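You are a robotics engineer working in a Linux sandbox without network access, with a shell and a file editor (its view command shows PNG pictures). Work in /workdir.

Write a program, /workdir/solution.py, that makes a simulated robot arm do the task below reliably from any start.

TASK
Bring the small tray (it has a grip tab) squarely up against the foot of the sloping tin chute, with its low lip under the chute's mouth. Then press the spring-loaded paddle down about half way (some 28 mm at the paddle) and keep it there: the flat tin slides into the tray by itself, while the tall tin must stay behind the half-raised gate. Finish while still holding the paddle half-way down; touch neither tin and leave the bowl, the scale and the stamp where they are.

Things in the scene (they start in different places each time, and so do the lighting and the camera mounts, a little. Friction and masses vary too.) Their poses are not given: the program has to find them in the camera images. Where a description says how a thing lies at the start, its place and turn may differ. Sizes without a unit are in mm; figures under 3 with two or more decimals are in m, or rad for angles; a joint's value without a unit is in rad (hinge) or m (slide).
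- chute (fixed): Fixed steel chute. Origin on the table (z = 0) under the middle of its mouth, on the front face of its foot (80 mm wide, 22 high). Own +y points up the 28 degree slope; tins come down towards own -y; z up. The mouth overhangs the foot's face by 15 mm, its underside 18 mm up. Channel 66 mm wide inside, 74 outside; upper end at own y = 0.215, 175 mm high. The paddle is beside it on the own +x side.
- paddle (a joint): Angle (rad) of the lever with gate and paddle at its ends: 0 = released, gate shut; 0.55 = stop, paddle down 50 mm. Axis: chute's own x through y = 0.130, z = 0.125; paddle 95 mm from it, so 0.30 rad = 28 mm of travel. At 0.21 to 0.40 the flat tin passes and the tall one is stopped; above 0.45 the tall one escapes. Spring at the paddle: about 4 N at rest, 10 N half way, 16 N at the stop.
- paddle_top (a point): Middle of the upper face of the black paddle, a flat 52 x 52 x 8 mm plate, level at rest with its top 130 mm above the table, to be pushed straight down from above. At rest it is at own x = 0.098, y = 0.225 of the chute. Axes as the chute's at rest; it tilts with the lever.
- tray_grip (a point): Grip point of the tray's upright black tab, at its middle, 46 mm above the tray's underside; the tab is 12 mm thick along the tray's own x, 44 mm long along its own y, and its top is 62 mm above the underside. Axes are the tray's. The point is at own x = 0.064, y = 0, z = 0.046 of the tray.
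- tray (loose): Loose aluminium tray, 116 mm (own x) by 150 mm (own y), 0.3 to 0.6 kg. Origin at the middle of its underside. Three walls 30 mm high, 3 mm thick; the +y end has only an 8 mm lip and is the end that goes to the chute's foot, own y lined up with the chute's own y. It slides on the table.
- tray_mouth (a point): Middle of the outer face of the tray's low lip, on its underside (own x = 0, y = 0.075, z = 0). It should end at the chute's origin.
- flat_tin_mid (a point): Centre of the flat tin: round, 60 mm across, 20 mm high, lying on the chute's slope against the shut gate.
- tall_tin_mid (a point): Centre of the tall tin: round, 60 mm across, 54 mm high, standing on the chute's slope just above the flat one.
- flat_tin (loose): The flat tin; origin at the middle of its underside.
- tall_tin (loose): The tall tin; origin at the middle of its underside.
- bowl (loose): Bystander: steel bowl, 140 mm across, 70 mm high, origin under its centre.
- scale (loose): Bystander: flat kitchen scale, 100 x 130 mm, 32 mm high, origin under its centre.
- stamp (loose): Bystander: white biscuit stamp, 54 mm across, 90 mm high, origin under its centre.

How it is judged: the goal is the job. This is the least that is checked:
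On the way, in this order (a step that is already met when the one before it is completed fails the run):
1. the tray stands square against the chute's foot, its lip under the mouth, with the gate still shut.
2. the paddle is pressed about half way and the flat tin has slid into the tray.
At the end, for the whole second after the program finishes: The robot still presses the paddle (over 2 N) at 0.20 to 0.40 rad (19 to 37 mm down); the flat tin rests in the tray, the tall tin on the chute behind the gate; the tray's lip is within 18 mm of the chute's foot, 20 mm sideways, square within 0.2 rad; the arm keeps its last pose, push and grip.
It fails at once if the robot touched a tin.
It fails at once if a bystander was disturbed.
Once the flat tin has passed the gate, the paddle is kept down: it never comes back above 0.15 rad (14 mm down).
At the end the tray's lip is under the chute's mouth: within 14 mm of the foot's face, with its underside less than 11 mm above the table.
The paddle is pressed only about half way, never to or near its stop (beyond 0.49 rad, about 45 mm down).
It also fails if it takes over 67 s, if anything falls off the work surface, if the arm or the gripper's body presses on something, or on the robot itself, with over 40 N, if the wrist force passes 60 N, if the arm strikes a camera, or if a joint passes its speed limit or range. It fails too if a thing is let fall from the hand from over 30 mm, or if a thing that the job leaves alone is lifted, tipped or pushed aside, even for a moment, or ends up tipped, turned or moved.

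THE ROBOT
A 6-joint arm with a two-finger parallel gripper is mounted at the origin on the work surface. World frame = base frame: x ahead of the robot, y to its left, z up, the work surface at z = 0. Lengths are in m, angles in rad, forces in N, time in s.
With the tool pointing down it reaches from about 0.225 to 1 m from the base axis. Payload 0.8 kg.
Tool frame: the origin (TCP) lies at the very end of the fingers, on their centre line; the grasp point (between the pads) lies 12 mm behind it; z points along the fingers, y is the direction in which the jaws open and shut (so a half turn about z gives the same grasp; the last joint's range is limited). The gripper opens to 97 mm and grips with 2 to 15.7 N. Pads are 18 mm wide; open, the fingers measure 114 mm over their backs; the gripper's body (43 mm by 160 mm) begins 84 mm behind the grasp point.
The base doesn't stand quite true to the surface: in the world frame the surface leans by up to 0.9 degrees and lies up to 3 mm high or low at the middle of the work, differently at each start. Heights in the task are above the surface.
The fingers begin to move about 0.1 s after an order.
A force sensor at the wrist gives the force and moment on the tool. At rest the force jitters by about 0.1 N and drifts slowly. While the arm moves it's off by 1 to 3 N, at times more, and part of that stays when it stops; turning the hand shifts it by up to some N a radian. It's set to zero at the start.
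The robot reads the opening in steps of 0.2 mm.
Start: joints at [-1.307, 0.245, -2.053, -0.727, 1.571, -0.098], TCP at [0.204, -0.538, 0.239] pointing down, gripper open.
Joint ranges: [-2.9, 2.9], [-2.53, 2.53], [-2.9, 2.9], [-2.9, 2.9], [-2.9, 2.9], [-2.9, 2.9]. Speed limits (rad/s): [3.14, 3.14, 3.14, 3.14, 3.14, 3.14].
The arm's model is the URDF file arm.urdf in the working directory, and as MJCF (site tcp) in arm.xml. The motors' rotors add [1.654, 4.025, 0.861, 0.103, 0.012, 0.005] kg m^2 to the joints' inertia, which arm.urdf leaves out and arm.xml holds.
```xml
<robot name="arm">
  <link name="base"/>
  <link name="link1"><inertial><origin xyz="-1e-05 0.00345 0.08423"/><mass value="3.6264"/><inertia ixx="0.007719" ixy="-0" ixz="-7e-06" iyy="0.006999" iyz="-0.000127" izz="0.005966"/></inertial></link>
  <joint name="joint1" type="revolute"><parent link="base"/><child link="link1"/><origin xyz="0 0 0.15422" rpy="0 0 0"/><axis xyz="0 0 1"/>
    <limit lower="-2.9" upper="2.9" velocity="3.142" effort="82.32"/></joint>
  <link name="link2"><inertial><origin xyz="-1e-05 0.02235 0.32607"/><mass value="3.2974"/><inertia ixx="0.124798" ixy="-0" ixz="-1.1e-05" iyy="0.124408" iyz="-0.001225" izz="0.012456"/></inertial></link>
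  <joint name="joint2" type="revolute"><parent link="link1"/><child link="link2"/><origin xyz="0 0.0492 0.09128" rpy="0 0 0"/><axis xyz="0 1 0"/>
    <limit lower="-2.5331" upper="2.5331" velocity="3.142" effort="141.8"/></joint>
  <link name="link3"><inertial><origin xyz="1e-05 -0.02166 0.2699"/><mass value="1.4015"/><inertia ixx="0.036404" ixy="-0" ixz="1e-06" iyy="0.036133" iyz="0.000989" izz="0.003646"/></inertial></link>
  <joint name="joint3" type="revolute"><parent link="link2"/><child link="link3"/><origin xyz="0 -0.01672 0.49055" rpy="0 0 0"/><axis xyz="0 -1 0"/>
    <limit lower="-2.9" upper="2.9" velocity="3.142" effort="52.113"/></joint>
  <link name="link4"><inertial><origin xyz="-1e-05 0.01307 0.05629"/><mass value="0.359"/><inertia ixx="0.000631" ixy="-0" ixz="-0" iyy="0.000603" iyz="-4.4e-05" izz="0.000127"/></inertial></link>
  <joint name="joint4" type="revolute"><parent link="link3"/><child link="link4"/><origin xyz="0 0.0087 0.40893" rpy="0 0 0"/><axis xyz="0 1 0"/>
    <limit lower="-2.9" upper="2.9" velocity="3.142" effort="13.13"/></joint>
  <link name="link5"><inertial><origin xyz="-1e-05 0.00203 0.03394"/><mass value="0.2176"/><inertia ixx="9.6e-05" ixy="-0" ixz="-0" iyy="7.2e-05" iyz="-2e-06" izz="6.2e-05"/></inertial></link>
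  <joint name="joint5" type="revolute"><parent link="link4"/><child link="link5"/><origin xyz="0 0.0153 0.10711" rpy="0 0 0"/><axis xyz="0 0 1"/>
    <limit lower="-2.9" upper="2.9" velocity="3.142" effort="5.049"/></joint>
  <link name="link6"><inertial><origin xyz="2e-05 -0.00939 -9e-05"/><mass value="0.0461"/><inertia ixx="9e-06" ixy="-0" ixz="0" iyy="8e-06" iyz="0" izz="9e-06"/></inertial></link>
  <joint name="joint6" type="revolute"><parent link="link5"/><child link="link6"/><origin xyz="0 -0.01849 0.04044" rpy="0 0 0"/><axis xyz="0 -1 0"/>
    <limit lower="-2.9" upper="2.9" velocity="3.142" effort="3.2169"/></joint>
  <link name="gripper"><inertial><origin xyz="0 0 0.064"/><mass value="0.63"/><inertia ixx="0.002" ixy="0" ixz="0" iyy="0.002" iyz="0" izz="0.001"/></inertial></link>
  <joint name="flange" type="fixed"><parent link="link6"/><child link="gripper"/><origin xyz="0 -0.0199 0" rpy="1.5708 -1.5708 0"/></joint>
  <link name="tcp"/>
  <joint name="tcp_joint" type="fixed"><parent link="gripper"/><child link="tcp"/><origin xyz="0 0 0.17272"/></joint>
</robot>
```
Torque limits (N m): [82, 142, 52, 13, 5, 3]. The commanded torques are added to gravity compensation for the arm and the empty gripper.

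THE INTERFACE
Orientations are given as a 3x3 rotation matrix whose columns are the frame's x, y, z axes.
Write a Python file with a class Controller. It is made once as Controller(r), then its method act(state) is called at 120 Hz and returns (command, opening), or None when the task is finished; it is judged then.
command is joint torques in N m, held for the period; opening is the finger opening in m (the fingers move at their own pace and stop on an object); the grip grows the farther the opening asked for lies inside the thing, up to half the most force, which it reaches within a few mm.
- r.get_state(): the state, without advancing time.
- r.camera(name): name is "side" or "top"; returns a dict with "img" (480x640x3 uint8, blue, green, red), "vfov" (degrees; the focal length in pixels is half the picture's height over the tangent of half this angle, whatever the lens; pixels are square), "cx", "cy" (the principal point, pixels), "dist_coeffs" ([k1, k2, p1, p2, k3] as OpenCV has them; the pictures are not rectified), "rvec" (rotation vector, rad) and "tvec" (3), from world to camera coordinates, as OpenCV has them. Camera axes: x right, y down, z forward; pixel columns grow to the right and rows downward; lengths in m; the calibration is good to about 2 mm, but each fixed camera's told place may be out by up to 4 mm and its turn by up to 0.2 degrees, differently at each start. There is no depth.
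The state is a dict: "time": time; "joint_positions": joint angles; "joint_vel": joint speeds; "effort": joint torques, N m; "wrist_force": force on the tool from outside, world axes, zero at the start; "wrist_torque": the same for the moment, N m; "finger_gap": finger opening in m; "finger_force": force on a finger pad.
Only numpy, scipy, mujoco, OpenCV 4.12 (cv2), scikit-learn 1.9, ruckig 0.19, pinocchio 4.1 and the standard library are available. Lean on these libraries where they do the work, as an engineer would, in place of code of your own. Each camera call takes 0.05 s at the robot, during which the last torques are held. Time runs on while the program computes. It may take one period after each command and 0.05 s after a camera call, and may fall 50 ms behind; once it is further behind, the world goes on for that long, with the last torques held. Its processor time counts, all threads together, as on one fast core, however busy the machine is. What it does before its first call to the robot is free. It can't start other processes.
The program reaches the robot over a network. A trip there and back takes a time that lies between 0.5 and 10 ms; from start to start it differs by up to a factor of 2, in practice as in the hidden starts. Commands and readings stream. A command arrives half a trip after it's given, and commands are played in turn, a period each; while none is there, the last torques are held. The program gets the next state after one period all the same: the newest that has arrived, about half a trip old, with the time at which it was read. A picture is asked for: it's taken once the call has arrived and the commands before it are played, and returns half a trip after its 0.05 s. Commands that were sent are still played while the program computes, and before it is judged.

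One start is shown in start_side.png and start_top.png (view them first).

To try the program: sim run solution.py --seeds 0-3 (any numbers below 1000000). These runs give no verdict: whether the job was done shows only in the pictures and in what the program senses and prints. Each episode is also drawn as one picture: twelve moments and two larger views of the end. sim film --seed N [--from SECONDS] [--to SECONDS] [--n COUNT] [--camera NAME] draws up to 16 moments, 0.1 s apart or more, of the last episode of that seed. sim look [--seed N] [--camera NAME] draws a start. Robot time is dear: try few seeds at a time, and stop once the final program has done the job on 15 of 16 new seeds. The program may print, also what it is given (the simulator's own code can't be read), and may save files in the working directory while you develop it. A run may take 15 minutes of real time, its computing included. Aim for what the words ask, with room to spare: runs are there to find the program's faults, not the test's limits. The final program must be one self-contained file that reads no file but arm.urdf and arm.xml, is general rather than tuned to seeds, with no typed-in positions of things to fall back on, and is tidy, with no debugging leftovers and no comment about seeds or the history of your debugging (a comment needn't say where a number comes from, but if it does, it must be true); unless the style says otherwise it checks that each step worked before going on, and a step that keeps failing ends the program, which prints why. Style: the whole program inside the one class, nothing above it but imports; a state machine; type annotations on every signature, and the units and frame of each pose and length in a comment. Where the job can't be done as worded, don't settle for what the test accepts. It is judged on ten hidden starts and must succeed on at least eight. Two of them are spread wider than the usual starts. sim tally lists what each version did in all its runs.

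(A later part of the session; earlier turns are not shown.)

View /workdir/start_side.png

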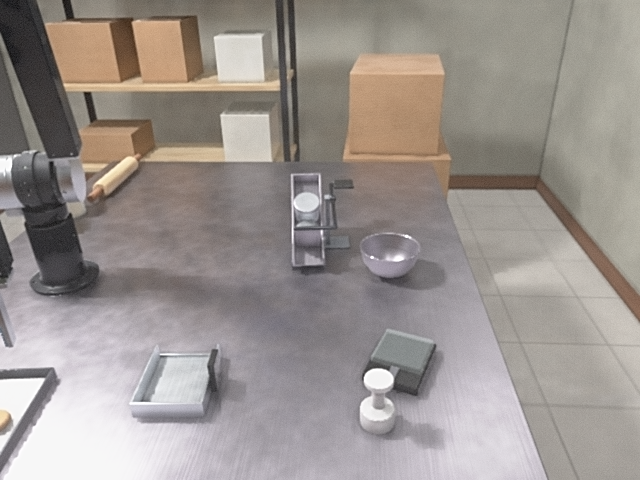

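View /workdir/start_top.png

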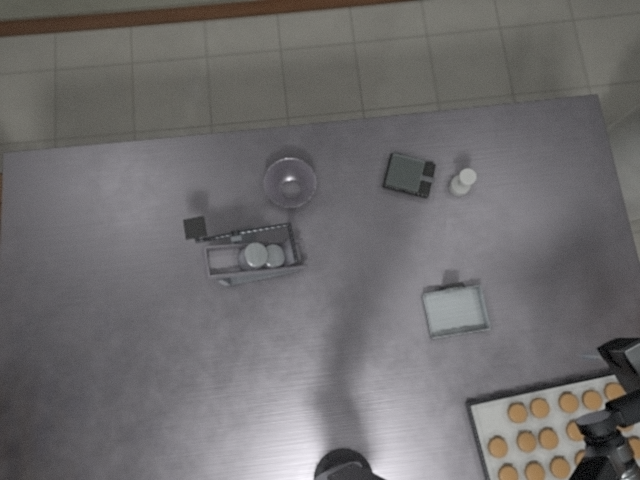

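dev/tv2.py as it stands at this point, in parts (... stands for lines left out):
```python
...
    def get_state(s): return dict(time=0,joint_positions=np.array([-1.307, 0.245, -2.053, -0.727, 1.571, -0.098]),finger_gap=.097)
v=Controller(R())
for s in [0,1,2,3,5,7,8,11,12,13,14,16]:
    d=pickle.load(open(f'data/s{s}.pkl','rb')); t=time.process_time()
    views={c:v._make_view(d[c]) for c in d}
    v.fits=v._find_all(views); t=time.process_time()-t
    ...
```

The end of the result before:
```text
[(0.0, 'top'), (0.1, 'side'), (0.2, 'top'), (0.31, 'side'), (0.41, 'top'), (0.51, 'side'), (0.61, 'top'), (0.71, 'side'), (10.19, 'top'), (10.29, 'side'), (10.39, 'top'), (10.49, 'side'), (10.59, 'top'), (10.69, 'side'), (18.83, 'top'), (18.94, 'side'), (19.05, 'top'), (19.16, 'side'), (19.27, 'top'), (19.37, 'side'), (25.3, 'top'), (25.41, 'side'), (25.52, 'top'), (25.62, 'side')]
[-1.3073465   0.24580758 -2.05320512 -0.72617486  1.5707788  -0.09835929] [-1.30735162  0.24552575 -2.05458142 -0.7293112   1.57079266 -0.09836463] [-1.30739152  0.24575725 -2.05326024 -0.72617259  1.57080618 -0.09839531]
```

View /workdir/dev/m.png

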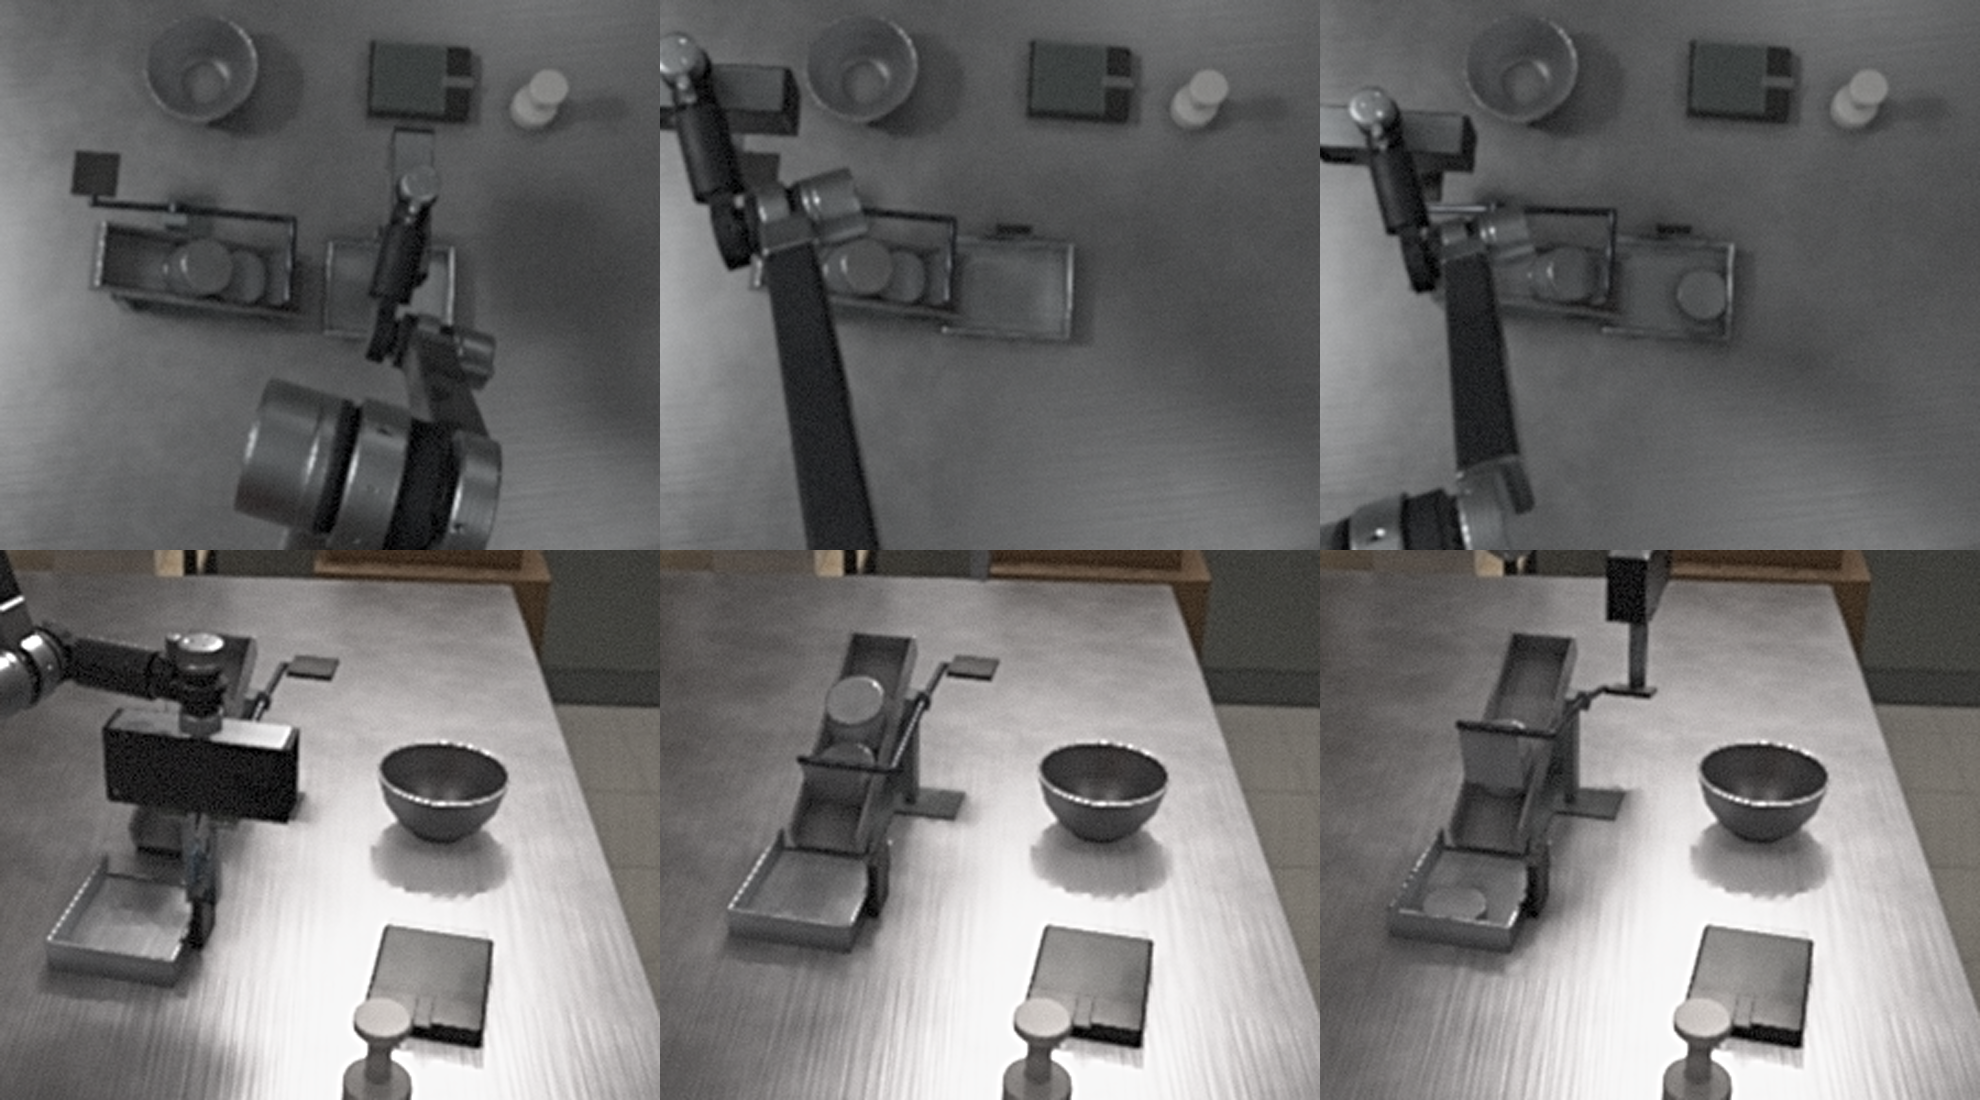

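```bash
cd /workdir; python - <<'E'
s=open('solution.py').read()
def rep(a,b):
    global s
    assert s.count(a)==1,a
    s=s.replace(a,b)
def block(a,b,new):
    global s
    i=s.index(a); j=s.index(b,i) if b else len(s); s=s[:i]+new+s[j:]

rep('''    PADDLE_TOP = np.array([0.098, 0.225, 0.130])      # chute frame
    SLOPE = np.radians(28.0)
''','''    PADDLE_TOP = np.array([0.098, 0.225, 0.130])      # chute frame
    LEVER_AXIS = np.array([0.0, 0.130, 0.125])        # chute frame
    FINGER_THICKNESS = 0.0085
    SLOPE = np.radians(28.0)                          # rad
''')
block("    MIN_SCORE =","    # Motion.",'''    MIN_SCORE = 0.35                          # least mean edge response of a thing that is seen
    MIN_TIN_GAIN = 0.12                       # least rise in response where the flat tin arrives

''')
rep("    FEEL = (","    PRESS = (0.025, 0.15, 0.2, 0.5)\n    FEEL = (")
block("    GRIP_Z =","    TORQUE_LIMIT =",'''    ABOVE_TAB_Z = 0.085                       # m, TCP height from which the tab is approached
    GRIP_Z = 0.040                            # m, TCP height on the tab, above the tray's wall
    PADDLE_SEARCH = 0.018                     # m above and below the paddle's nominal height
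    TAB_OPENING = (0.032, 0.044)              # m, narrowest and widest opening around the tab
    STAGING_GAP = 0.050                       # m from lip to foot before the final approach
    OVERTRAVEL = 0.012                        # m that the hand may aim past the foot
    CLEARANCE = 0.035                         # m wanted between the tray and other things
    DOCK_TOLERANCE = np.array([0.010, 0.008, 0.08])   # sideways m, forward m, turn rad
    PRESS_ANGLE = 0.30                        # rad, lever half way
    PRESS_TRIM = 0.06                         # rad, most that the press is corrected by
    BLOCKED_FORCE = 6.0                       # N, the hand or the tray has met something
    TOUCH_FORCE = 2.5                         # N, the fingers are on the paddle
    SLIDE_FORCE = 0.5                         # N, downward on the tray while it slides
    SLIDE_YIELD = 0.002                       # m/s of rise per N more than that
    TRIES = 3

    # Servo; the gains are per unit of inertia.
    STIFFNESS = 500.0                         # 1/s^2
    DAMPING = 36.0                            # 1/s
    INTEGRAL = 2500.0                         # 1/s^3
    FRICTION = np.array([3.2, 6.0, 2.6, 0.6, 0.05, 0.2])            # N m, fed forward
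''')
block("        self.fits: dict","        self.sensed = r.get",'''        self.fits: dict[str, Controller.Fit] = {}
        self.attempts: dict[str, int] = {}
        self.bias = np.zeros(3)               # m, world frame: true place less the place seen
        self.hand_turn = 0.0                  # rad, hand's yaw less the tray's
        self.tab_opening = self.TAB_OPENING[1]

''')
block("    def _survey(","    def _retry(",'''    def _survey(self) -> Generator:
        """Find all the things before the arm moves."""
        views = yield from self._look(4)
        self.fits = self._find_all(views)
        for name, fit in self.fits.items():
            if fit.score < self.MIN_SCORE:
                self._retry(f"the {name} cannot be found")
                return self._survey()

        # Across the side camera's view, split the difference between the two calibrations.
        side, tray = views["side"], self.fits["tray"]
        metres_per_pixel = np.linalg.norm(self._place(tray.pose, self.TRAY_GRIP) - side.eye) / side.matrix[0, 0]
        self.bias = 0.5 * tray.shift[0] * metres_per_pixel * side.rotation[0] * [1, 1, 0]
        yield from self._wait(0.1)
        return self._grip_tab(tray.pose, 0.0)

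    def _grip_tab(self, tray: np.ndarray, extra_opening: float) -> Generator:
        """Come down over the tab of the tray at a pose and close the fingers on it."""
        tab = self._place(tray, self.TRAY_GRIP)
        room = min(np.linalg.norm(points - tab[:2], axis=1).min() for points in self._obstacles())
        # The opening that leaves a finger midway between the tab and the nearest thing.
        midway = room + self.TAB_THICKNESS / 2 - self.FINGER_THICKNESS
        self.opening = self.tab_opening = float(np.clip(midway, *self.TAB_OPENING)) + extra_opening
        self.hand_turn = self._jaw_yaw(tab, tray[2] + np.pi / 2) - tray[2]
        grip = self._hand_on_tab(tray)
        yield from self._move(self._at_height(grip, self.TRAVEL_Z), self.FREE)
        yield from self._move(self._at_height(grip, self.ABOVE_TAB_Z), self.FREE)
        yield from self._tare()
        blocked = yield from self._move(grip, self.SLIDE, lambda: self._load()[2] > self.BLOCKED_FORCE)
        if not blocked:
            yield from self._tare()
            self.opening = 0.0
            yield from self._wait(0.7)
            if self._holds_tab():
                return self._slide_tray(tray)
        yield from self._let_go()
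        self._retry("the tab could not be gripped")
        return self._find_tray_again(tray, extra_opening + 0.008)

    def _find_tray_again(self, guess: np.ndarray, extra_opening: float) -> Generator:
        """Move the arm out of the cameras' way and look for the tray near a pose."""
        yield from self._move(self._at_height(self._hand_on_paddle(0.0, 0.0), self.TRAVEL_Z), self.FREE)
        views = yield from self._look(3)
        tray = self._refit(self.shapes["tray"], views, guess, (0.04, 0.04, 0.3))
        if tray.score < self.MIN_SCORE:
            self._retry("the tray is lost")
            return self._find_tray_again(guess, extra_opening)
        return self._grip_tab(tray.pose, extra_opening)

    def _slide_tray(self, tray: np.ndarray) -> Generator:
        """Slide the tray from a pose, clear of the other things, to just in front of the chute."""
        route = self._plan_route(tray, self._tray_goal(self.STAGING_GAP))
        self.sliding = True
        for target in route:
            blocked = yield from self._move(self._hand_on_tab(target), self.SLIDE,
                                            lambda: np.linalg.norm(self._load()[:2]) > 2 * self.BLOCKED_FORCE)
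            if blocked or not self._holds_tab():
                guess = self._tray_in_hand()
                yield from self._let_go()
                self._retry("the tray stuck or slipped on its way")
                return self._find_tray_again(guess, 0.0)
        return self._line_up()

    def _line_up(self) -> Generator:
        """Compare tray and chute in the same pictures, and take out any sideways offset or twist."""
        views = yield from self._look(3)
        held = self._tray_in_hand()
        tray = self._refit(self.shapes["tray"], views, held, (0.012, 0.012, 0.18))
        if tray.score > self.MIN_SCORE:
            across = self._turn(held[2])[:, 0]
            offset = self._place(held, self.TRAY_GRIP) - self._place(tray.pose, self.TRAY_GRIP)
            self.bias += across * np.clip(offset @ across, -0.010, 0.010)
            self.hand_turn += held[2] - tray.pose[2]
        return self._dock_tray()

    def _dock_tray(self) -> Generator:
        """Push the tray on until it meets the foot, then let go of it."""
        ahead = self._turn(self.fits["chute"].pose[2])[:, 1]
        yield from self._move(self._hand_on_tab(self._tray_goal(self.STAGING_GAP / 2)), self.SLIDE)
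        yield from self._move(self._hand_on_tab(self._tray_goal(-self.OVERTRAVEL)), self.FEEL,
                              lambda: -self._load() @ ahead > self.BLOCKED_FORCE)
        yield from self._let_go()
        return self._check_dock()

    def _check_dock(self) -> Generator:
        """From above the paddle, where the arm hides little, see that the tray stands right."""
        yield from self._move(self._at_height(self._hand_on_paddle(0.0, 0.0), self.TRAVEL_Z), self.FREE)
        views = yield from self._look(3)
        tray = self._refit(self.shapes["tray"], views, self._tray_goal(0.0), (0.012, 0.012, 0.12))
        error = self._dock_error(tray.pose)
        if tray.score < self.MIN_SCORE or np.any(np.abs(error) > self.DOCK_TOLERANCE):
            self._retry("the tray is not square against the foot")
            return self._find_tray_again(tray.pose, 0.0)
        print(f"Tray docked: {self._describe(error)}")
        return self._touch_paddle(tray.pose, views)

    def _touch_paddle(self, tray: np.ndarray, before: dict[str, View]) -> Generator:
        """Feel for the paddle with shut fingers; tray is a pose, before shows the tray empty."""
        self.opening = 0.0
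        yield from self._move(self._hand_on_paddle(0.0, self.PADDLE_SEARCH), self.NEAR)
        yield from self._tare()
        touched = yield from self._move(self._hand_on_paddle(0.0, -self.PADDLE_SEARCH), self.FEEL,
                                        lambda: self._load()[2] > self.TOUCH_FORCE)
        if not touched:
            yield from self._move(self._at_height(self.goal, self.TRAVEL_Z), self.NEAR)
            self._retry("the paddle was not felt")
            return self._touch_paddle(tray, before)
        return self._press(self._hand()[2] - self.PADDLE_TOP[2], 0.0, tray, before)

    def _press(self, height: float, trim: float, tray: np.ndarray, before: dict[str, View]) -> Generator:
        """Press half way plus trim (rad) on a paddle that is height (m) above nominal, and check it."""
        yield from self._move(self._hand_on_paddle(self.PRESS_ANGLE + trim, height), self.PRESS)
        yield from self._wait(1.5)
        views = yield from self._look(3)
        angle = self._lever_angle(views["side"])
        if self._load()[2] < self.TOUCH_FORCE:
            raise self.Failure("the fingers slipped off the paddle")
        if abs(angle - self.PRESS_ANGLE) > self.PRESS_TRIM:
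            self._retry("the paddle is not half way down")
            trim += self.PRESS_ANGLE - angle
        elif self._tin_gain(tray, before, views) < self.MIN_TIN_GAIN:
            self._retry("the flat tin is not in the tray")
            trim += (self.PRESS_ANGLE + self.PRESS_TRIM - angle) / 2
        else:
            return self._finish(angle, tray, views)
        return self._press(height, float(np.clip(trim, -self.PRESS_TRIM, self.PRESS_TRIM)), tray, before)

    def _finish(self, angle: float, tray: np.ndarray, views: dict[str, View]) -> Generator:
        """Report the lever's angle (rad) and where the tin has left the tray (a pose); keep pressing."""
        error = self._dock_error(self._refit(self.shapes["tray"], views, tray, (0.004, 0.012, 0.06)).pose)
        yield from self._wait(0.5)
        print(f"Flat tin in the tray; paddle held at {angle:.2f} rad with {self._load()[2]:.1f} N; "
              f"tray {self._describe(error)}")

    def _let_go(self) -> Generator:
        """Open the fingers and rise straight up."""
        self.sliding = False
        self.opening = self.tab_opening
        yield from self._wait(0.6)
        self.goal[2] += self.rise
        self.rise = 0.0
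        yield from self._move(self._at_height(self.goal, self.ABOVE_TAB_Z), self.NEAR)
        yield from self._move(self._at_height(self.goal, self.TRAVEL_Z), self.FREE)

    def _holds_tab(self) -> bool:
        """Whether the fingers squeeze something as thick as the tab."""
        return abs(self.sensed["finger_gap"] - self.TAB_THICKNESS) < 0.005 and self.sensed["finger_force"] > 3.0

''')
block("    def _hand_on_tab(","    @staticmethod\n    def _at_height",'''    @staticmethod
    def _describe(error: np.ndarray) -> str:
        """A dock error (sideways m, forward m, turn rad) in words."""
        return f"{1000 * error[0]:.1f} mm sideways, {-1000 * error[1]:.1f} mm short, turned {error[2]:.3f} rad"

    def _hand_on_tab(self, tray: np.ndarray) -> np.ndarray:
        """Hand pose that holds the tab of a tray at a pose."""
        tab = self._place(tray, self.TRAY_GRIP) + self.bias
        yaw = tray[2] + self.hand_turn
        return np.r_[tab[:2], self.GRIP_Z, self.goal[3] + self._wrap(yaw - self.goal[3])]

    def _tray_in_hand(self) -> np.ndarray:
        """Pose that the tray has if it sits in the hand as it was gripped."""
        hand = self._hand()
        yaw = hand[3] - self.hand_turn
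        return np.r_[(hand[:3] - self.bias - self._turn(yaw) @ self.TRAY_GRIP)[:2], yaw]

    def _swing(self, points: np.ndarray, angle: float) -> np.ndarray:
        """Where points of the released lever (chute frame, m) are once it is pressed by angle (rad)."""
        return self.LEVER_AXIS + (points - self.LEVER_AXIS) @ cv2.Rodrigues(np.array([angle, 0.0, 0.0]))[0]

    def _hand_on_paddle(self, angle: float, height: float) -> np.ndarray:
        """Hand pose that holds the lever at angle (rad), raised by height (m).

        The tilted paddle bears on the fingertips' edge nearest the axis, so that edge follows the arc.
        The gripper's body lies along the chute, clear of it.
        """
        chute = self.fits["chute"].pose
        edge = np.array([0.0, self.FINGER_THICKNESS, 0.0])
        tip = self._place(chute, self._swing(self.PADDLE_TOP - edge, angle) + edge) + self.bias
        return np.r_[tip[:2], tip[2] + height, self._jaw_yaw(tip, chute[2])]

''')
block("    def _plan_route(","    # ---------------------------------------------------------------- motion",'''    def _obstacles(self) -> list[np.ndarray]:
        """For each thing but the tray, points on its edges seen from above (n x 2, world frame, m)."""
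        return [self._place(fit.pose, self.shapes[name].points)[::2, :2]
                for name, fit in self.fits.items() if name != "tray"]

    def _plan_route(self, start: np.ndarray, end: np.ndarray) -> list[np.ndarray]:
        """Tray poses leading from start to end, by a detour if that keeps further from things."""
        end = np.r_[end[:2], start[2] + self._wrap(end[2] - start[2])]
        obstacles = self._obstacles()

        def clearance(poses: np.ndarray) -> np.ndarray:
            """Least distance (m) from the tray, over the poses, to each other thing."""
            c, s = np.cos(poses[:, 2:]), np.sin(poses[:, 2:])
            distances = []
            for points in obstacles:
                dx, dy = points[:, 0] - poses[:, :1], points[:, 1] - poses[:, 1:2]
                x, y = c * dx + s * dy, c * dy - s * dx
                distances.append(min(np.maximum(np.abs(x - cx) - hx, np.abs(y - cy) - hy).min()
                                     for (cx, cy), (hx, hy) in self.TRAY_OUTLINE))
            return np.array(distances)

        def along(route: list[np.ndarray]) -> np.ndarray:
            """Poses spread along a route."""
            return np.vstack([np.linspace(a, b, 30 // len(route)) for a, b in itertools.pairwise([start, *route])])

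        def squeeze(route: list[np.ndarray]) -> float:
            """By how much (m) a route falls short of the wanted clearances."""
            return float(np.maximum(wanted - clearance(along(route)), 0.0).sum())

        def cost(route: list[np.ndarray]) -> float:
            """Length of a route (m), plus a penalty for passing close to things."""
            return np.linalg.norm(np.diff([start, *route], axis=0) * [1, 1, 0.1], axis=1).sum() + 20 * squeeze(route)

        wanted = np.minimum(self.CLEARANCE, clearance(np.array([start, end])))
        if squeeze([end]) < 0.003:
            return [end]
        shares, offsets = (0.0, 0.5, 1.0), np.linspace(-0.08, 0.08, 5)
        route = min(([start + (end - start) * [share, share, turn] + [dx, dy, 0.0], end]
                     for share, turn, dx, dy in itertools.product(shares, shares, offsets, offsets)), key=cost)
        if np.any(clearance(along(route)) < np.minimum(wanted - 0.005, 0.005)):
            raise self.Failure("there is no clear way for the tray")
        return route

''')
rep('''        if self.sliding:
            self.rise = np.clip(self.rise + 0.002 * (self._load()[2] - 0.5) * self.dt, -0.012, 0.012)
''','''        moving = bool(np.any(self.goal_speed))
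        if self.sliding and moving:
            self.rise += self.SLIDE_YIELD * (self._load()[2] - self.SLIDE_FORCE) * self.dt
            self.rise = float(np.clip(self.rise, -0.012, 0.012))
''')
block("        push = np.zeros(6)","    # ---------------------------------------------------------------- vision",'''        if moving:                            # at rest, integrating against stiction would make the arm hunt
            push = np.zeros(6)
            mujoco.mj_mulM(self.arm, data, push, self.INTEGRAL * lag * self.dt)
            self.integral = np.clip(self.integral + push, -0.3 * self.TORQUE_LIMIT, 0.3 * self.TORQUE_LIMIT)
        torque = data.qfrc_inverse + self.integral + self.FRICTION * np.tanh(speed / 0.005)
        return np.clip(torque, -self.TORQUE_LIMIT, self.TORQUE_LIMIT)

''')
rep('''        shots = {"top": [], "side": []}
''','''        yield from self._wait(0.2)
        shots = {"top": [], "side": []}
''')
block("    def _find_all(","    @staticmethod\n    def _turn",'''    def _find_all(self, views: dict[str, View]) -> dict[str, Fit]:
        """Fit every thing, choosing the best set of matches in which no two share a place."""
        chute = max(self._search(self.shapes["chute"], views, np.empty((0, 3))), key=lambda fit: fit.score)
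        taken = self._place(chute.pose, self.shapes["chute"].points)
        options = {name: self._search(self.shapes[name], views, taken) for name in ("tray", "bowl", "scale", "stamp")}

        def merit(fits: tuple) -> float:
            """Total score, less one for each pair that overlaps."""
            return sum(fit.score for fit in fits) - sum(
                np.hypot(*(a.pose - b.pose)[:2]) < 0.07 for a, b in itertools.combinations(fits, 2))

        return {"chute": chute, **dict(zip(options, max(itertools.product(*options.values()), key=merit)))}

    def _search(self, shape: Shape, views: dict[str, View], taken: np.ndarray) -> list[Fit]:
        """The likeliest fits of a shape away from the taken points (world frame, m)."""
        side = views["side"]

        def promise(candidate: tuple[np.ndarray, float]) -> float:
            """A candidate's score from above plus its best score from the side."""
            pose, score = candidate
            return score + self._match(side, self._edges_from(shape, side, pose), pose, self.SIDE_SHIFTS).max()

        ranked = sorted(self._candidates(shape, views["top"], 40, taken), key=promise, reverse=True)
        return [self._fit(shape, views, pose) for pose, _ in ranked[:6]]

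    def _scorer(self, shape: Shape, views: dict[str, View], guess: np.ndarray) -> Callable[[np.ndarray], float]:
        """Two-view score of poses near guess, for a shape near the chute and so with its picture shift."""
        shifts = {"top": np.zeros(2), "side": self.fits["chute"].shift}
        edges = {name: self._edges_from(shape, view, guess) for name, view in views.items()}
        return lambda pose: np.mean([self._match(views[name], edges[name], pose, shifts[name]) for name in views])

    def _refit(self, shape: Shape, views: dict[str, View], guess: np.ndarray, reach: tuple) -> Fit:
        """Best fit within reach (x m, y m, yaw rad; own frame) of a guessed pose."""
        score = self._scorer(shape, views, guess)
        steps = np.array([0.004, 0.004, 0.06 if shape.turn else 0.0])
        spans = [np.linspace(-far, far, 1 + round(2 * far / step)) if far else [0.0] for far, step in zip(reach, steps)]
        starts = [guess + self._turn(guess[2]) @ offset for offset in itertools.product(*spans)]
        pose, best = max((self._climb(score, start, steps / 2) for start in sorted(starts, key=score)[-3:]),
                         key=lambda result: result[1])
        return self.Fit(pose, self.fits["chute"].shift, best)

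    def _tin_gain(self, tray: np.ndarray, before: dict[str, View], after: dict[str, View]) -> float:
        """How much better the flat tin's outline matches in the tray (a pose) after than before."""
        tin = self._refit(self.shapes["flat tin"], after, tray, (0.024, 0.044, 0.0))
        return tin.score - self._scorer(self.shapes["flat tin"], before, tin.pose)(tin.pose)

    def _lever_angle(self, side: View) -> float:
        """The lever's angle (rad), from where the side camera sees the gate's end of it."""
        chute = self.fits["chute"]
        points, tangents = self._edges_from(self.shapes["gate"], side, chute.pose)

        def score(angle: float) -> float:
            """Edge response with the lever at an angle (rad)."""
            swung = self._swing(points, angle)
            return self._match(side, (swung, self._swing(points + tangents, angle) - swung), chute.pose, chute.shift)[0]

        return float(max(np.arange(0.0, 0.55, 0.005), key=score))

''')
rep("    MIN_SCORE =","    SIDE_SHIFTS = np.mgrid[-8:9, -8:9].reshape(2, -1).T   # px by which the cameras may disagree\n    MIN_SCORE =")
rep('''        shifts = np.mgrid[-8:9, -8:9].reshape(2, -1).T
        shift = shifts[self._match(side, side_edges, pose, shifts).argmax()]''','''        shift = self.SIDE_SHIFTS[self._match(side, side_edges, pose, self.SIDE_SHIFTS).argmax()]''')
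rep("taken: np.ndarray) -> list[np.ndarray]:\n        \"\"\"The best poses from","taken: np.ndarray) -> list[tuple[np.ndarray, float]]:\n        \"\"\"The best poses, with scores, from")
rep("poses.append(np.r_[(grid[i, j] - self._turn(yaws[k]) @ middle)[:2], yaws[k]])","origin = grid[i, j] - self._turn(yaws[k]) @ middle\n            poses.append((np.r_[origin[:2], yaws[k]], float(votes[k, i, j]) / len(points)))")
rep("distance_upper_bound=0.025","distance_upper_bound=0.04")
rep('''        chute = [
''','''        gate = [
            ((0.064, 0.065, 0.1175), (0.007, 0.130, 0.007), 0.115),     # lever's front half
            ((0.016, 0.0, 0.110), (0.100, 0.007, 0.007), 0.0),          # bar that carries the gate
        ]
        chute = [
''')
rep('''0.0),        # lever
            ((0.064, 0.065, 0.1175), (0.007, 0.130, 0.007), 0.115),
            ((0.016, 0.0, 0.110), (0.100, 0.007, 0.007), 0.0),          # gate's bar
''','''0.0),        # lever's back half
            *gate,
''')
rep('''            ((0.064, 0.0, 0.033), (0.012, 0.044, 0.058), 0.0),          # tab
''','''            *[((0.064, 0.0, 0.033), (0.012, 0.044, 0.058), 0.0)] * 2,   # tab, doubled: it tells the ends apart
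''')
block('        return {"chute": self._build_shape','    def _make_view','''        tin = [((0.0, 0.0, 0.013), (0.060, 0.020), 0.0)]                # as it lies on the tray's floor
        angular = {"chute": chute, "gate": gate, "tray": tray, "scale": scale}
        circular = {"bowl": bowl, "stamp": stamp, "flat tin": tin}
        return {name: self._build_shape(solids, name in circular) for name, solids in (angular | circular).items()}

''')
rep("        turn: float           # rad after which the thing looks the same again; 0 if round","        circular: bool        # its yaw doesn't show")
rep("solids: list[tuple], turn: float)","solids: list[tuple], circular: bool)")
rep("np.array(tangents), turn)","np.array(tangents), circular)")
rep("0.06 if shape.turn else 0.0","0.0 if shape.circular else 0.06")
rep("0.02 if shape.turn else 0.0","0.0 if shape.circular else 0.02")
rep("np.arange(0, shape.turn, np.pi / 36) if shape.turn else np.zeros(1)","np.zeros(1) if shape.circular else np.arange(0, 2 * np.pi, np.pi / 36)")
rep("start: np.ndarray, steps: list[float])","start: np.ndarray, steps: ArrayLike)")
rep("from scipy import","from numpy.typing import ArrayLike\nfrom scipy import")
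open('solution.py','w').write(s)
E
for s in $(seq 20 39); do sim run dev/grab.py --seeds $s >/dev/null; mv data/cap0.pkl data/s$s.pkl; done
cat > dev/tv2.py <<'E'
import sys,os; os.chdir('/workdir'); sys.path.insert(0,'.')
from solution import *
import pickle,time,glob
class R:
    def get_state(s): return dict(time=0,joint_positions=np.array([-1.307, 0.245, -2.053, -0.727, 1.571, -0.098]),finger_gap=.097)
v=Controller(R())
if __name__=='__main__':
 tiles=[];allf={}
 for s in [0,1,2,3,5,7,8,11,12,13,14,16,*range(20,40)]:
    d=pickle.load(open(f'data/s{s}.pkl','rb')); t=time.process_time()
    views={c:v._make_view(d[c]) for c in d}
    v.fits=v._find_all(views); t=time.process_time()-t; allf[s]={n:tuple(f) for n,f in v.fits.items()}
    T=v.fits['tray']
    alt=[f for f in v._search(v.shapes['tray'],views,v._place(v.fits['chute'].pose,v.shapes['chute'].points)) if abs(v._wrap(f.pose[2]-T.pose[2]))>.3 or np.hypot(*(f.pose-T.pose)[:2])>.02]
    t2=time.process_time();route=v._plan_route(T.pose,v._tray_goal(.05));t2=time.process_time()-t2
    print(s,round(t,1),*[f"{n} {f.shift.round(0)} {f.score:.2f} |" for n,f in v.fits.items()],'alt %.2f'%max(f.score for f in alt),len(route),round(t2,2))
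    im=d['top'][0]['img'].copy()
    for n,f in v.fits.items():
        for u in v._project(views['top'],v._place(f.pose,v.shapes[n].points))[::3]: im[int(u[1]+.5),int(u[0]+.5)]=(0,255,0) if n=='tray' else (0,0,255)
    cv2.polylines(im,[v._project(views['top'],np.array([T.pose,*route])*[1,1,0]).astype('int32')],False,(255,255,0))
    tiles.append(im[120:370,160:520])
 tiles+=[tiles[0]*0]*3
 cv2.imwrite('dev/m.png',np.vstack([np.hstack(tiles[i*5:i*5+5]) for i in range(7)])); pickle.dump(allf,open('dev/allf.pkl','wb'))
E
OMP_NUM_THREADS=1 python dev/tv2.py
```

View /workdir/dev/m.png

```text
0 3.3 chute [-2. -1.] 0.67 | tray [-1.  2.] 0.78 | bowl [-4.  0.] 0.64 | scale [-1.  0.] 0.66 | stamp [-2.  1.] 0.82 | alt 0.57 1 0.0
1 3.1 chute [4. 2.] 0.66 | tray [6. 3.] 0.74 | bowl [2. 3.] 0.66 | scale [2. 5.] 0.70 | stamp [3. 6.] 0.85 | alt 0.55 2 0.1
2 3.1 chute [-1.  1.] 0.74 | tray [-2.  2.] 0.78 | bowl [-4. -0.] 0.89 | scale [-2.  5.] 0.77 | stamp [-1.  2.] 0.79 | alt 0.58 1 0.0
3 3.3 chute [1. 2.] 0.72 | tray [1. 4.] 0.70 | bowl [2. 1.] 0.91 | scale [ 0. -0.] 0.68 | stamp [-1.  0.] 0.77 | alt 0.56 1 0.0
5 3.4 chute [0. 0.] 0.70 | tray [1. 5.] 0.80 | bowl [ 1. -1.] 0.70 | scale [2. 1.] 0.77 | stamp [2. 3.] 0.82 | alt 0.55 1 0.0
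7 3.7 chute [-2. -1.] 0.62 | tray [-1.  1.] 0.69 | bowl [-3. -3.] 0.85 | scale [-1.  3.] 0.76 | stamp [-1.  1.] 0.85 | alt 0.53 1 0.0
8 3.3 chute [-0.  1.] 0.76 | tray [-7.  1.] 0.61 | bowl [-3.  2.] 0.71 | scale [-1.  2.] 0.76 | stamp [-1.  1.] 0.75 | alt 0.50 1 0.0
11 3.1 chute [2. 0.] 0.59 | tray [1. 1.] 0.51 | bowl [-1. -1.] 0.66 | scale [2. 4.] 0.74 | stamp [ 3. -1.] 0.74 | alt 0.50 1 0.0
12 4.1 chute [-3.  0.] 0.79 | tray [-3. -1.] 0.75 | bowl [-4. -1.] 0.72 | scale [-1.  1.] 0.71 | stamp [1. 2.] 0.57 | alt 0.57 1 0.0
13 3.6 chute [-2. -0.] 0.75 | tray [-4. -0.] 0.67 | bowl [-3.  2.] 0.80 | scale [-3.  0.] 0.73 | stamp [-3.  0.] 0.77 | alt 0.49 1 0.0
14 3.7 chute [0. 2.] 0.85 | tray [-0.  4.] 0.69 | bowl [-1.  1.] 0.78 | scale [-0.  1.] 0.69 | stamp [-3.  1.] 0.55 | alt 0.52 1 0.0
16 3.4 chute [-0.  0.] 0.77 | tray [-1. -3.] 0.75 | bowl [-0. -1.] 0.84 | scale [ 1. -2.] 0.68 | stamp [ 0. -4.] 0.88 | alt 0.54 1 0.0
20 3.1 chute [1. 2.] 0.76 | tray [-0. -2.] 0.55 | bowl [-3.  1.] 0.66 | scale [-2.  2.] 0.71 | stamp [-1. -4.] 0.79 | alt 0.44 1 0.0
21 3.9 chute [-2.  2.] 0.68 | tray [-3. -1.] 0.57 | bowl [-3.  2.] 0.83 | scale [-2.  3.] 0.69 | stamp [-4.  1.] 0.85 | alt 0.42 1 0.0
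22 3.0 chute [-0. -0.] 0.74 | tray [-1. -1.] 0.62 | bowl [ 0. -3.] 0.74 | scale [0. 4.] 0.65 | stamp [-1. -2.] 0.82 | alt 0.44 2 0.09
23 3.1 chute [-2. -1.] 0.71 | tray [-4. -2.] 0.72 | bowl [-2. -1.] 0.80 | scale [-1. -2.] 0.69 | stamp [-3. -5.] 0.69 | alt 0.57 1 0.0
24 3.6 chute [0. 3.] 0.72 | tray [0. 9.] 0.71 | bowl [0. 3.] 0.94 | scale [3. 5.] 0.78 | stamp [1. 8.] 0.86 | alt 0.49 1 0.0
25 3.0 chute [ 2. -2.] 0.70 | tray [ 2. -1.] 0.74 | bowl [ 3. -0.] 0.77 | scale [ 4. -1.] 0.65 | stamp [ 2. -2.] 0.58 | alt 0.60 1 0.0
26 3.1 chute [1. 1.] 0.64 | tray [4. 5.] 0.57 | bowl [5. 0.] 0.69 | scale [4. 1.] 0.79 | stamp [4. 1.] 0.90 | alt 0.51 1 0.0
27 3.0 chute [-2. -0.] 0.70 | tray [-1.  2.] 0.74 | bowl [-4. -2.] 0.86 | scale [-4. -1.] 0.76 | stamp [-5. -0.] 0.66 | alt 0.62 1 0.0
28 3.1 chute [1. 0.] 0.76 | tray [1. 1.] 0.81 | bowl [1. 0.] 0.79 | scale [1. 0.] 0.80 | stamp [-0.  0.] 0.67 | alt 0.58 1 0.0
29 3.5 chute [1. 0.] 0.70 | tray [-0. -1.] 0.68 | bowl [-0. -3.] 0.76 | scale [2. 2.] 0.61 | stamp [-2. -3.] 0.76 | alt 0.57 1 0.0
30 3.0 chute [2. 1.] 0.79 | tray [5. 2.] 0.73 | bowl [ 3. -0.] 0.73 | scale [ 3. -0.] 0.76 | stamp [7. 3.] 0.56 | alt 0.56 1 0.0
31 3.2 chute [-5.  1.] 0.69 | tray [-8.  3.] 0.55 | bowl [-7. -2.] 0.67 | scale [-6.  4.] 0.71 | stamp [-7. -0.] 0.77 | alt 0.47 1 0.0
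32 3.1 chute [ 1. -1.] 0.73 | tray [1. 0.] 0.80 | bowl [-0. -1.] 0.86 | scale [ 2. -1.] 0.84 | stamp [ 1. -0.] 0.89 | alt 0.52 1 0.0
33 3.1 chute [-0.  1.] 0.59 | tray [-0.  2.] 0.61 | bowl [-0.  2.] 0.64 | scale [1. 6.] 0.73 | stamp [-1.  2.] 0.85 | alt 0.43 1 0.0
34 3.6 chute [ 2. -0.] 0.75 | tray [ 0. -1.] 0.68 | bowl [1. 1.] 0.75 | scale [4. 2.] 0.67 | stamp [1. 1.] 0.68 | alt 0.53 1 0.0
35 3.5 chute [-3.  1.] 0.64 | tray [-0.  1.] 0.56 | bowl [-2.  4.] 0.62 | scale [-1.  3.] 0.76 | stamp [-2.  3.] 0.83 | alt 0.40 1 0.0
36 3.4 chute [ 0. -3.] 0.66 | tray [ 1. -5.] 0.72 | bowl [-1. -2.] 0.77 | scale [ 1. -2.] 0.64 | stamp [-1. -4.] 0.72 | alt 0.61 1 0.0
37 3.7 chute [-1.  1.] 0.68 | tray [-3. -2.] 0.83 | bowl [-1.  1.] 0.67 | scale [-2. -2.] 0.70 | stamp [-4. -4.] 0.73 | alt 0.58 1 0.0
38 4.1 chute [ 0. -1.] 0.75 | tray [ 0. -2.] 0.67 | bowl [ 1. -1.] 0.84 | scale [1. 1.] 0.66 | stamp [-1. -5.] 0.64 | alt 0.57 1 0.0
39 3.8 chute [1. 1.] 0.79 | tray [-1.  3.] 0.68 | bowl [0. 0.] 0.78 | scale [1. 1.] 0.76 | stamp [1. 3.] 0.66 | alt 0.55 1 0.0
```

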